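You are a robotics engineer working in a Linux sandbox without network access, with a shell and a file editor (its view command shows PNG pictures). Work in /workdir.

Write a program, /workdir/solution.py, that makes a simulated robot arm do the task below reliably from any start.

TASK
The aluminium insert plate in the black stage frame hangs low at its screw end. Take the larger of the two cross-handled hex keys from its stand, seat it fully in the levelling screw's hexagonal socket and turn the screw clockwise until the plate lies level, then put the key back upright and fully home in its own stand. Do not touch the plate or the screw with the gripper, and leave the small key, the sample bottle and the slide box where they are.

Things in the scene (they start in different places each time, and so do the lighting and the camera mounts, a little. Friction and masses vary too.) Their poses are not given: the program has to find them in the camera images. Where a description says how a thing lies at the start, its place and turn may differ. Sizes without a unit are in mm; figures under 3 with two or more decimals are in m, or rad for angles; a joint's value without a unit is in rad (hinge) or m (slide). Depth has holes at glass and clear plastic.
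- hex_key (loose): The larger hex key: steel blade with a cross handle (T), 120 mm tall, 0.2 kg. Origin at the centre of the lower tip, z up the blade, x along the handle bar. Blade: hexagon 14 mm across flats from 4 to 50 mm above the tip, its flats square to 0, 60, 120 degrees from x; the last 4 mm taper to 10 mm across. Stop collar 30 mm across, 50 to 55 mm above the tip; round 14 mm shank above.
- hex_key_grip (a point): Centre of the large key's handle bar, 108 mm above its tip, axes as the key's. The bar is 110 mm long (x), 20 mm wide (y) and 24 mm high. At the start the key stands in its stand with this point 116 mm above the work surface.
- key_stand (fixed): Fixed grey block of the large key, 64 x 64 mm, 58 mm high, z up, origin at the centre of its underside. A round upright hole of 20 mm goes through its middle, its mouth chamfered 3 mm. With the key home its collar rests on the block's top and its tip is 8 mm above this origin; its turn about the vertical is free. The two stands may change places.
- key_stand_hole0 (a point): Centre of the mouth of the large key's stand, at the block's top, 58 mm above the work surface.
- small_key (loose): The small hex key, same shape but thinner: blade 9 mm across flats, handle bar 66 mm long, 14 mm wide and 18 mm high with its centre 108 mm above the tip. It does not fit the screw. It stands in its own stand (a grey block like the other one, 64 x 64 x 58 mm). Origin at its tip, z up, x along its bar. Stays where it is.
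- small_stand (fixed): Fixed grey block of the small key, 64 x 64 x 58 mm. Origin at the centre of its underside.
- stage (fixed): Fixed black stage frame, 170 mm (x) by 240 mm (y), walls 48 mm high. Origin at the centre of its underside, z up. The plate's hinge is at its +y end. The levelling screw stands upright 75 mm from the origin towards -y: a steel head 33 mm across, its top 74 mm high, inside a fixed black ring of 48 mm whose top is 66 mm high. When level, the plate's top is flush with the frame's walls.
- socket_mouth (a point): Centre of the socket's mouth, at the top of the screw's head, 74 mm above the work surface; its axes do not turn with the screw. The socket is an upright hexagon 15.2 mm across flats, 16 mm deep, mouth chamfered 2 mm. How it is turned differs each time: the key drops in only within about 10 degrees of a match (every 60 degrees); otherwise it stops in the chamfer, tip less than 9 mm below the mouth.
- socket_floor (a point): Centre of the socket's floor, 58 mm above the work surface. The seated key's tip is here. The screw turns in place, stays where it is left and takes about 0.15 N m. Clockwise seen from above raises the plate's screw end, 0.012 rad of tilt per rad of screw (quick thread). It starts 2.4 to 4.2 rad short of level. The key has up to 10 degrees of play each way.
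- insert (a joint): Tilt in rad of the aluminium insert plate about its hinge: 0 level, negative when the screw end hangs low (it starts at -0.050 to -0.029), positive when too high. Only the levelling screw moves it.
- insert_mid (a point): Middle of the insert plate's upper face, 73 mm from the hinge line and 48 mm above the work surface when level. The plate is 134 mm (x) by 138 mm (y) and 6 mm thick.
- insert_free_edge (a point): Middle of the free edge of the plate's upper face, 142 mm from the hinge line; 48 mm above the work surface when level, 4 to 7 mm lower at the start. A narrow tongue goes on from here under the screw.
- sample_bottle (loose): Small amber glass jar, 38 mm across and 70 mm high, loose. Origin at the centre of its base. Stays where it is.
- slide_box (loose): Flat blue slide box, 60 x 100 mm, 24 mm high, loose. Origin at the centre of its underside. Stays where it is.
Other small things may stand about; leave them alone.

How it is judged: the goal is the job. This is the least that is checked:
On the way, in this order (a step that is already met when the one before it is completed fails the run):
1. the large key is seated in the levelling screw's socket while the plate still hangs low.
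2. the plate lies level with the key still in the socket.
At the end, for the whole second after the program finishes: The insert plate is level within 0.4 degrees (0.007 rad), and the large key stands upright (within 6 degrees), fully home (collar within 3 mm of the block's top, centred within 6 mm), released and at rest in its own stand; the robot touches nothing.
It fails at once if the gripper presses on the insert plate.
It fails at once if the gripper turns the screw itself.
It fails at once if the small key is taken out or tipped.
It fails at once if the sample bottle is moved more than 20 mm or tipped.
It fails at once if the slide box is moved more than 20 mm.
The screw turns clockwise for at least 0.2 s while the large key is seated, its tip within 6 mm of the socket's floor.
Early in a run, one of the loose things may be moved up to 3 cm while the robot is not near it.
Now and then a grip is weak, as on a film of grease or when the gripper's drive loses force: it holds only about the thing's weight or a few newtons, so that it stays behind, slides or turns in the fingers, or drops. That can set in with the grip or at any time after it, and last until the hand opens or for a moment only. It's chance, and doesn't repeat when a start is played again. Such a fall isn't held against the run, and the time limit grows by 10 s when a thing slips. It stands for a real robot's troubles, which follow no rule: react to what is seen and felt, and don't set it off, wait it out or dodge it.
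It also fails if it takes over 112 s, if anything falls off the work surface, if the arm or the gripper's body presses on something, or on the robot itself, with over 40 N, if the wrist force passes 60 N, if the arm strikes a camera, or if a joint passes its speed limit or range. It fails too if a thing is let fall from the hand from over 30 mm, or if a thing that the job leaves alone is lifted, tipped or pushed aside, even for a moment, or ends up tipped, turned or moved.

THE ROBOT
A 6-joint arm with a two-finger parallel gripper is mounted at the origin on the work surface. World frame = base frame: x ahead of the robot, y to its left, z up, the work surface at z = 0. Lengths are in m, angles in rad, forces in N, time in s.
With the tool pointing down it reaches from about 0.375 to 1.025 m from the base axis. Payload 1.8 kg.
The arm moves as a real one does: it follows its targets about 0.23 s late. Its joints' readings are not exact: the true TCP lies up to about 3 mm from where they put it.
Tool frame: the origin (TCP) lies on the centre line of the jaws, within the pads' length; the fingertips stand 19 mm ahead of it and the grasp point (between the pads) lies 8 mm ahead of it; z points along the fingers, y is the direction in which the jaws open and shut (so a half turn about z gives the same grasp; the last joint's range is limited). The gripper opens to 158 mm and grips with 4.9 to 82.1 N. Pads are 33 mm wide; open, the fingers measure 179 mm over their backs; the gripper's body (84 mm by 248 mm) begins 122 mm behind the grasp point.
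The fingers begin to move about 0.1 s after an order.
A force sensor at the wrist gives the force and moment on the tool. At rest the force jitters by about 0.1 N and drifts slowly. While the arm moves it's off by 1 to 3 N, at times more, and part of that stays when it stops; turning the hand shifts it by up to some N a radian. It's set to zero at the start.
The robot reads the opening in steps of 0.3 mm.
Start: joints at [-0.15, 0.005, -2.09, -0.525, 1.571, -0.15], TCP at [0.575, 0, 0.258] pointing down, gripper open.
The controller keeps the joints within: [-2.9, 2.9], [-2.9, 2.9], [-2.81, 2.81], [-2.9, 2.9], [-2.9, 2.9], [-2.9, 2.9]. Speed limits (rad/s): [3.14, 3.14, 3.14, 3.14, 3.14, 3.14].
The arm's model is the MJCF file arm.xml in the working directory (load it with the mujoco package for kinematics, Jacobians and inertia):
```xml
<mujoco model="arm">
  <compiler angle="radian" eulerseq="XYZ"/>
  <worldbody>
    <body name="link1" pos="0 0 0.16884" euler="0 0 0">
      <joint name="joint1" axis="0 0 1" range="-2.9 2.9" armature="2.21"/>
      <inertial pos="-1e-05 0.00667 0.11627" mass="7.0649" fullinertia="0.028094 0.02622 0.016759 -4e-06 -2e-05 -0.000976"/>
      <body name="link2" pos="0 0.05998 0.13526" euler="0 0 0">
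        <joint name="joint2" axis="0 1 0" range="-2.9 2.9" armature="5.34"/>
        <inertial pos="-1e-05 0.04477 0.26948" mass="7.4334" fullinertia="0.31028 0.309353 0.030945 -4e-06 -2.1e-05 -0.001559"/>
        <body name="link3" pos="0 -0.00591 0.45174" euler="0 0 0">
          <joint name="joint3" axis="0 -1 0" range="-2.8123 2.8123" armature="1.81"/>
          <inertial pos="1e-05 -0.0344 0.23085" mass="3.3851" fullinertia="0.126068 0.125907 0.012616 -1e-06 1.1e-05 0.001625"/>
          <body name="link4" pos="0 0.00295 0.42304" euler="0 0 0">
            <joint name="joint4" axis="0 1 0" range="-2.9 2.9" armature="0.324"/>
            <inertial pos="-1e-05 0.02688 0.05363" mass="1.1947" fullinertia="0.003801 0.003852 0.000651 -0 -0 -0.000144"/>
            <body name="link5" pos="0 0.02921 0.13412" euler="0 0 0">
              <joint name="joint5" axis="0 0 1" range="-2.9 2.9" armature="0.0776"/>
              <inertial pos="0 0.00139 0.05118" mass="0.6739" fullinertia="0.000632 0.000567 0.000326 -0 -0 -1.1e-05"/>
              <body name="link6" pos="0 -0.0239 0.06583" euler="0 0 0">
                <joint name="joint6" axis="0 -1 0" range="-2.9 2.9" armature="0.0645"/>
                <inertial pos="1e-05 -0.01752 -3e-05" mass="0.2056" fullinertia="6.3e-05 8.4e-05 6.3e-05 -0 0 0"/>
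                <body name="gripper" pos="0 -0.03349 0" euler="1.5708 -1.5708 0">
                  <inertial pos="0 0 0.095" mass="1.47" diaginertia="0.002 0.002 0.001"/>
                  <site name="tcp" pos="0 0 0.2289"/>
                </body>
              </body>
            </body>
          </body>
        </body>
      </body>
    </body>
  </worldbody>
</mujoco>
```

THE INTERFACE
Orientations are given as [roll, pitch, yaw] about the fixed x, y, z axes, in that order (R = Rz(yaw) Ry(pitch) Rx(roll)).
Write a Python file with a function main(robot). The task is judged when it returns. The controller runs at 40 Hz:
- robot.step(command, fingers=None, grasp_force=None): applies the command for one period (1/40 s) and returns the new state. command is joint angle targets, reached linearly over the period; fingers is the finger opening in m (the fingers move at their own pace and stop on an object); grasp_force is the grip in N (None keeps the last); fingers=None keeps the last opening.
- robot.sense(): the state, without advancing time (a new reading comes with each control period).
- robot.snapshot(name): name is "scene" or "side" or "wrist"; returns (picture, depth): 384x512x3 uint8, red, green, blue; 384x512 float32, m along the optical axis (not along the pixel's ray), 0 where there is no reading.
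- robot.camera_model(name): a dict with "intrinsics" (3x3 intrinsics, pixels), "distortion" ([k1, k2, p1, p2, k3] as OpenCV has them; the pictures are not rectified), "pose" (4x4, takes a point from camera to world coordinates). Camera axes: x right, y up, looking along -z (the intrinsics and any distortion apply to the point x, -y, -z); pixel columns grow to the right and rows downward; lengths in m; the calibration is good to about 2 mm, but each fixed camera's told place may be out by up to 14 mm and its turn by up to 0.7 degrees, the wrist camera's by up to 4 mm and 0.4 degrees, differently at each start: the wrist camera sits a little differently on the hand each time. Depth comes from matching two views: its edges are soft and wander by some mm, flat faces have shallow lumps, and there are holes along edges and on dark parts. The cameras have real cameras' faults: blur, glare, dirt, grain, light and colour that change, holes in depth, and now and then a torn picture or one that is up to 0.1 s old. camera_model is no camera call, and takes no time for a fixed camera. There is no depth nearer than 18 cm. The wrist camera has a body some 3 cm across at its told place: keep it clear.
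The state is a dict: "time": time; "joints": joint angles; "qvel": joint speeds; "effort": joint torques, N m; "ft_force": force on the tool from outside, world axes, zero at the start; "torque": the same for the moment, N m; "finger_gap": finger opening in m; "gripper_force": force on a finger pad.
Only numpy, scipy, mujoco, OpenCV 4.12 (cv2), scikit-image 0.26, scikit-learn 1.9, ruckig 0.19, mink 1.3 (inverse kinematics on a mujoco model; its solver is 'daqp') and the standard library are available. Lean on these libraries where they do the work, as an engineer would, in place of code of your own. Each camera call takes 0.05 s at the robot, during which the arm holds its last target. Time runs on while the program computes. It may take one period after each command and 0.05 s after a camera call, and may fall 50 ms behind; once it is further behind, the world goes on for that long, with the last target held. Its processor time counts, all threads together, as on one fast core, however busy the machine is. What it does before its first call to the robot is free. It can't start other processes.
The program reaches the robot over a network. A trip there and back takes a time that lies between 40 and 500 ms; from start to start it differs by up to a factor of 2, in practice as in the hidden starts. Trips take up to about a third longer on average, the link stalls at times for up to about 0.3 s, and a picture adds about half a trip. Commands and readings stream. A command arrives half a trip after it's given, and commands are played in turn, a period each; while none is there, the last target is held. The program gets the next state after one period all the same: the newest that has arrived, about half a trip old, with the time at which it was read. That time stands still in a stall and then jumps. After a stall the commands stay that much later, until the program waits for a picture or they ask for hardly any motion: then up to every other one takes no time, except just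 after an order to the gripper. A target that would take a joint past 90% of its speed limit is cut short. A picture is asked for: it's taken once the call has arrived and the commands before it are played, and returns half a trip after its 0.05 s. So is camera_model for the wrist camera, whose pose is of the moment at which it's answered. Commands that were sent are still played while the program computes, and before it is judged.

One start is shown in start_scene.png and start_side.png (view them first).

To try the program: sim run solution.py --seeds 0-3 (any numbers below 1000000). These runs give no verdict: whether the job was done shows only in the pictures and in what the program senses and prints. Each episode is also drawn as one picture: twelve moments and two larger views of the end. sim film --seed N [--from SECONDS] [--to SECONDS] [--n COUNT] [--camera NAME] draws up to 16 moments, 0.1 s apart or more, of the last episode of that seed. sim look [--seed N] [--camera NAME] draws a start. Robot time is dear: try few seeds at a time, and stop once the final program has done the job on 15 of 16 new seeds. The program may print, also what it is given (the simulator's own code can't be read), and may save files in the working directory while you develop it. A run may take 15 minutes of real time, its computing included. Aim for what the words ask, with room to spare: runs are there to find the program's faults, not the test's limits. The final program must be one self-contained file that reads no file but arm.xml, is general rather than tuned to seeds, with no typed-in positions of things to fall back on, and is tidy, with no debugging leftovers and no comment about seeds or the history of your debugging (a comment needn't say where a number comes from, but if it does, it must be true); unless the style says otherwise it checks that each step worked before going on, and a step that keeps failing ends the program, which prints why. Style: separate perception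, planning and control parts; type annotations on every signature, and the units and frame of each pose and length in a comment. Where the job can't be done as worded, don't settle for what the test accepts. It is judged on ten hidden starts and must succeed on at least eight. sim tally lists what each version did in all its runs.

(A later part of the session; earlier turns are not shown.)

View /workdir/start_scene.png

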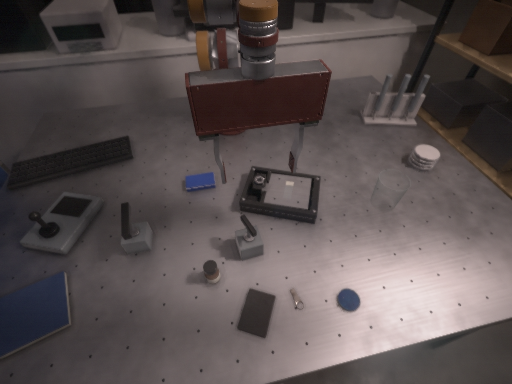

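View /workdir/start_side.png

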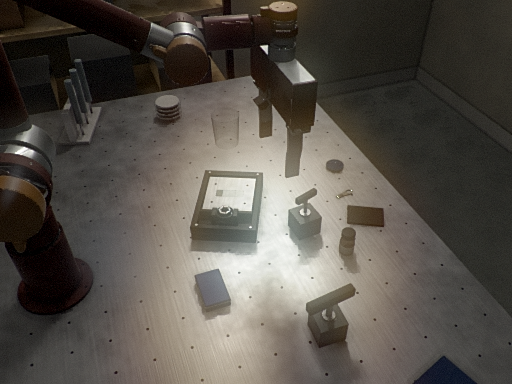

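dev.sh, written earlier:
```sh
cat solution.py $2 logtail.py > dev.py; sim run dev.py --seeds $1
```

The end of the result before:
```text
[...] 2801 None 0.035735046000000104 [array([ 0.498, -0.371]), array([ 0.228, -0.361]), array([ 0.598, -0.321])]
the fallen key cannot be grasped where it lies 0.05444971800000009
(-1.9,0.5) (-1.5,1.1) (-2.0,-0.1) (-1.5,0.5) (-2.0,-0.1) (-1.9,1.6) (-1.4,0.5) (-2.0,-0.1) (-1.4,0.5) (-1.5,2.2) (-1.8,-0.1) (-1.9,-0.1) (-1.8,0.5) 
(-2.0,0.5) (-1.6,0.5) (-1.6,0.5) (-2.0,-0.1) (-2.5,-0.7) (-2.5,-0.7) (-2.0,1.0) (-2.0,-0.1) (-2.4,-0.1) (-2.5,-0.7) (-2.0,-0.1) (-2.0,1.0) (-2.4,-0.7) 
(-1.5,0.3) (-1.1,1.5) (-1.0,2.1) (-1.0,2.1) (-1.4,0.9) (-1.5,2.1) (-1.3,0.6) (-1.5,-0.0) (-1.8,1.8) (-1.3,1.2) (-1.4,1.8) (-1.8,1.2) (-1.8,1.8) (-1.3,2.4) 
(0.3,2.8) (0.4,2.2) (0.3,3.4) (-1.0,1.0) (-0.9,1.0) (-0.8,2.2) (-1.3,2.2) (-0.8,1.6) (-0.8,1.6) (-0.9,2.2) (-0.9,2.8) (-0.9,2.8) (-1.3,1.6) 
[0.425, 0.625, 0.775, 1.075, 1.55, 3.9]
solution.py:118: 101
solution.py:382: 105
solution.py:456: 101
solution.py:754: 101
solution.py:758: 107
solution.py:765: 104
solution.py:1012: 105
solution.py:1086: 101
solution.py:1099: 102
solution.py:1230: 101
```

```bash
cd /workdir; rm data/r_*; bash dev.sh 42,43 force.py | grep -v "printed\|drawn"; bash dev.sh 44-47 verify.py | grep -v "printed\|drawn"
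```

```text
seed 42: ran (94.77 s, 2.29 s of it while the program computed)
  peaks (forces smoothed over 0.04 s; joint_speed as a share of its limit): {'wrist_N': 12.2, 'joint_speed': 0.69}
      9.3 s  socket at [0.5725 0.0152] m, plate tilt -0.0349 rad
      9.3 s  setback: forced
     22.0 s  socket at [0.5724 0.0154] m, plate tilt -0.0350 rad
     26.3 s  large key at [ 0.4737 -0.3588] m
     40.9 s  the key is 7.5 mm above its seat in the socket, pressing with 4 N
     44.3 s  the key is 3.1 mm above its seat in the socket, pressing with 9 N
     47.5 s  the key is -0.0 mm above its seat in the socket, pressing with 11 N
     51.0 s  the plate cannot be measured past the fingers: forced
     54.3 s  the key's tip has moved [ 3.7  0.  -0. ] mm in the tool frame
     60.5 s  plate tilt -0.0070 rad, seen from beside the screw
     69.0 s  the key is -0.1 mm above its seat in the socket, pressing with 11 N
     71.9 s  plate tilt -0.0008 rad after a turn of 0.91 rad
     85.6 s  the key is 0.6 mm above its seat in the stand, pressing with 9 N
     89.9 s  the key stands [ 1.2 -0.8  0. ] mm from where it was found
     89.9 s  done: the plate is level and the key is home
    VERIFY height-tilt -0.0005 slope-tilt -0.0012
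    data/r_4633.pkl
seed 43: ran (46.48 s, 2.73 s of it while the program computed)
  peaks (forces smoothed over 0.04 s; joint_speed as a share of its limit): {'wrist_N': 2.59, 'joint_speed': 0.69}
      8.8 s  socket at [0.5247 0.0388] m, plate tilt -0.0419 rad
      8.8 s  setback: forced
     20.9 s  socket at [0.5247 0.039 ] m, plate tilt -0.0416 rad
     25.0 s  setback: the bar in the picture is not the large key's
     36.9 s  socket at [0.5246 0.039 ] m, plate tilt -0.0420 rad
     41.1 s  setback: the bar in the picture is not the large key's
    Stopped: the stage and the large key cannot both be found
    data/r_4632.pkl
2 run
seed 44: ran (62.88 s, 1.19 s of it while the program computed)
  peaks (forces smoothed over 0.04 s; joint_speed as a share of its limit): {'wrist_N': 8.68, 'joint_speed': 0.69}
     10.0 s  socket at [0.5442 0.0772] m, plate tilt -0.0334 rad
     14.5 s  large key at [ 0.4789 -0.3489] m
     31.3 s  the key is -1.2 mm above its seat in the socket, pressing with 1 N
     36.1 s  plate tilt 0.0002 rad after a turn of 3.11 rad
     50.9 s  the key is -0.2 mm above its seat in the stand, pressing with 8 N
     57.0 s  the key stands [ 0.6 -1.9 -0. ] mm from where it was found
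     57.0 s  done: the plate is level and the key is home
    VERIFY height-tilt -0.0007 slope-tilt -0.0014
    data/r_9476.pkl
seed 45: ran (57.01 s, 1.25 s of it while the program computed)
  peaks (forces smoothed over 0.04 s; joint_speed as a share of its limit): {'wrist_N': 9.37, 'joint_speed': 0.69}
      9.4 s  socket at [0.4895 0.2115] m, plate tilt -0.0457 rad
     13.3 s  large key at [ 0.5209 -0.015 ] m
     28.5 s  the key is -1.1 mm above its seat in the socket, pressing with 2 N
     34.0 s  plate tilt -0.0019 rad after a turn of 4.14 rad
     47.7 s  the key is -0.4 mm above its seat in the stand, pressing with 8 N
     51.2 s  the key stands [ 1.4 -0.1  0. ] mm from where it was found
     51.2 s  done: the plate is level and the key is home
    VERIFY height-tilt -0.0016 slope-tilt -0.0020
    data/r_9473.pkl
seed 46: ran (59.89 s, 1.31 s of it while the program computed)
  peaks (forces smoothed over 0.04 s; joint_speed as a share of its limit): {'wrist_N': 20.74, 'joint_speed': 0.69}
      9.8 s  socket at [0.5131 0.0502] m, plate tilt -0.0339 rad
     14.1 s  large key at [ 0.568  -0.3862] m
     30.9 s  the key is -0.2 mm above its seat in the socket, pressing with 9 N
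     35.8 s  plate tilt 0.0002 rad after a turn of 3.15 rad
     49.9 s  the key is 0.2 mm above its seat in the stand, pressing with 8 N
     53.6 s  the key stands [ 0.9 -0.9 -0. ] mm from where it was found
     53.6 s  done: the plate is level and the key is home
    VERIFY height-tilt -0.0001 slope-tilt -0.0003
    data/r_9471.pkl
seed 47: ran (53.82 s, 1.12 s of it while the program computed)
  peaks (forces smoothed over 0.04 s; joint_speed as a share of its limit): {'wrist_N': 8.51, 'joint_speed': 0.69}
      8.8 s  socket at [0.549  0.1357] m, plate tilt -0.0343 rad
     12.5 s  large key at [ 0.6337 -0.2066] m
     27.5 s  the key is -1.3 mm above its seat in the socket, pressing with 1 N
     32.1 s  plate tilt -0.0016 rad after a turn of 3.19 rad
     45.2 s  the key is -0.5 mm above its seat in the stand, pressing with 3 N
     48.7 s  the key stands [ 0.6 -0.3  0. ] mm from where it was found
     48.7 s  done: the plate is level and the key is home
    VERIFY height-tilt -0.0017 slope-tilt -0.0028
    data/r_9472.pkl
4 run
```

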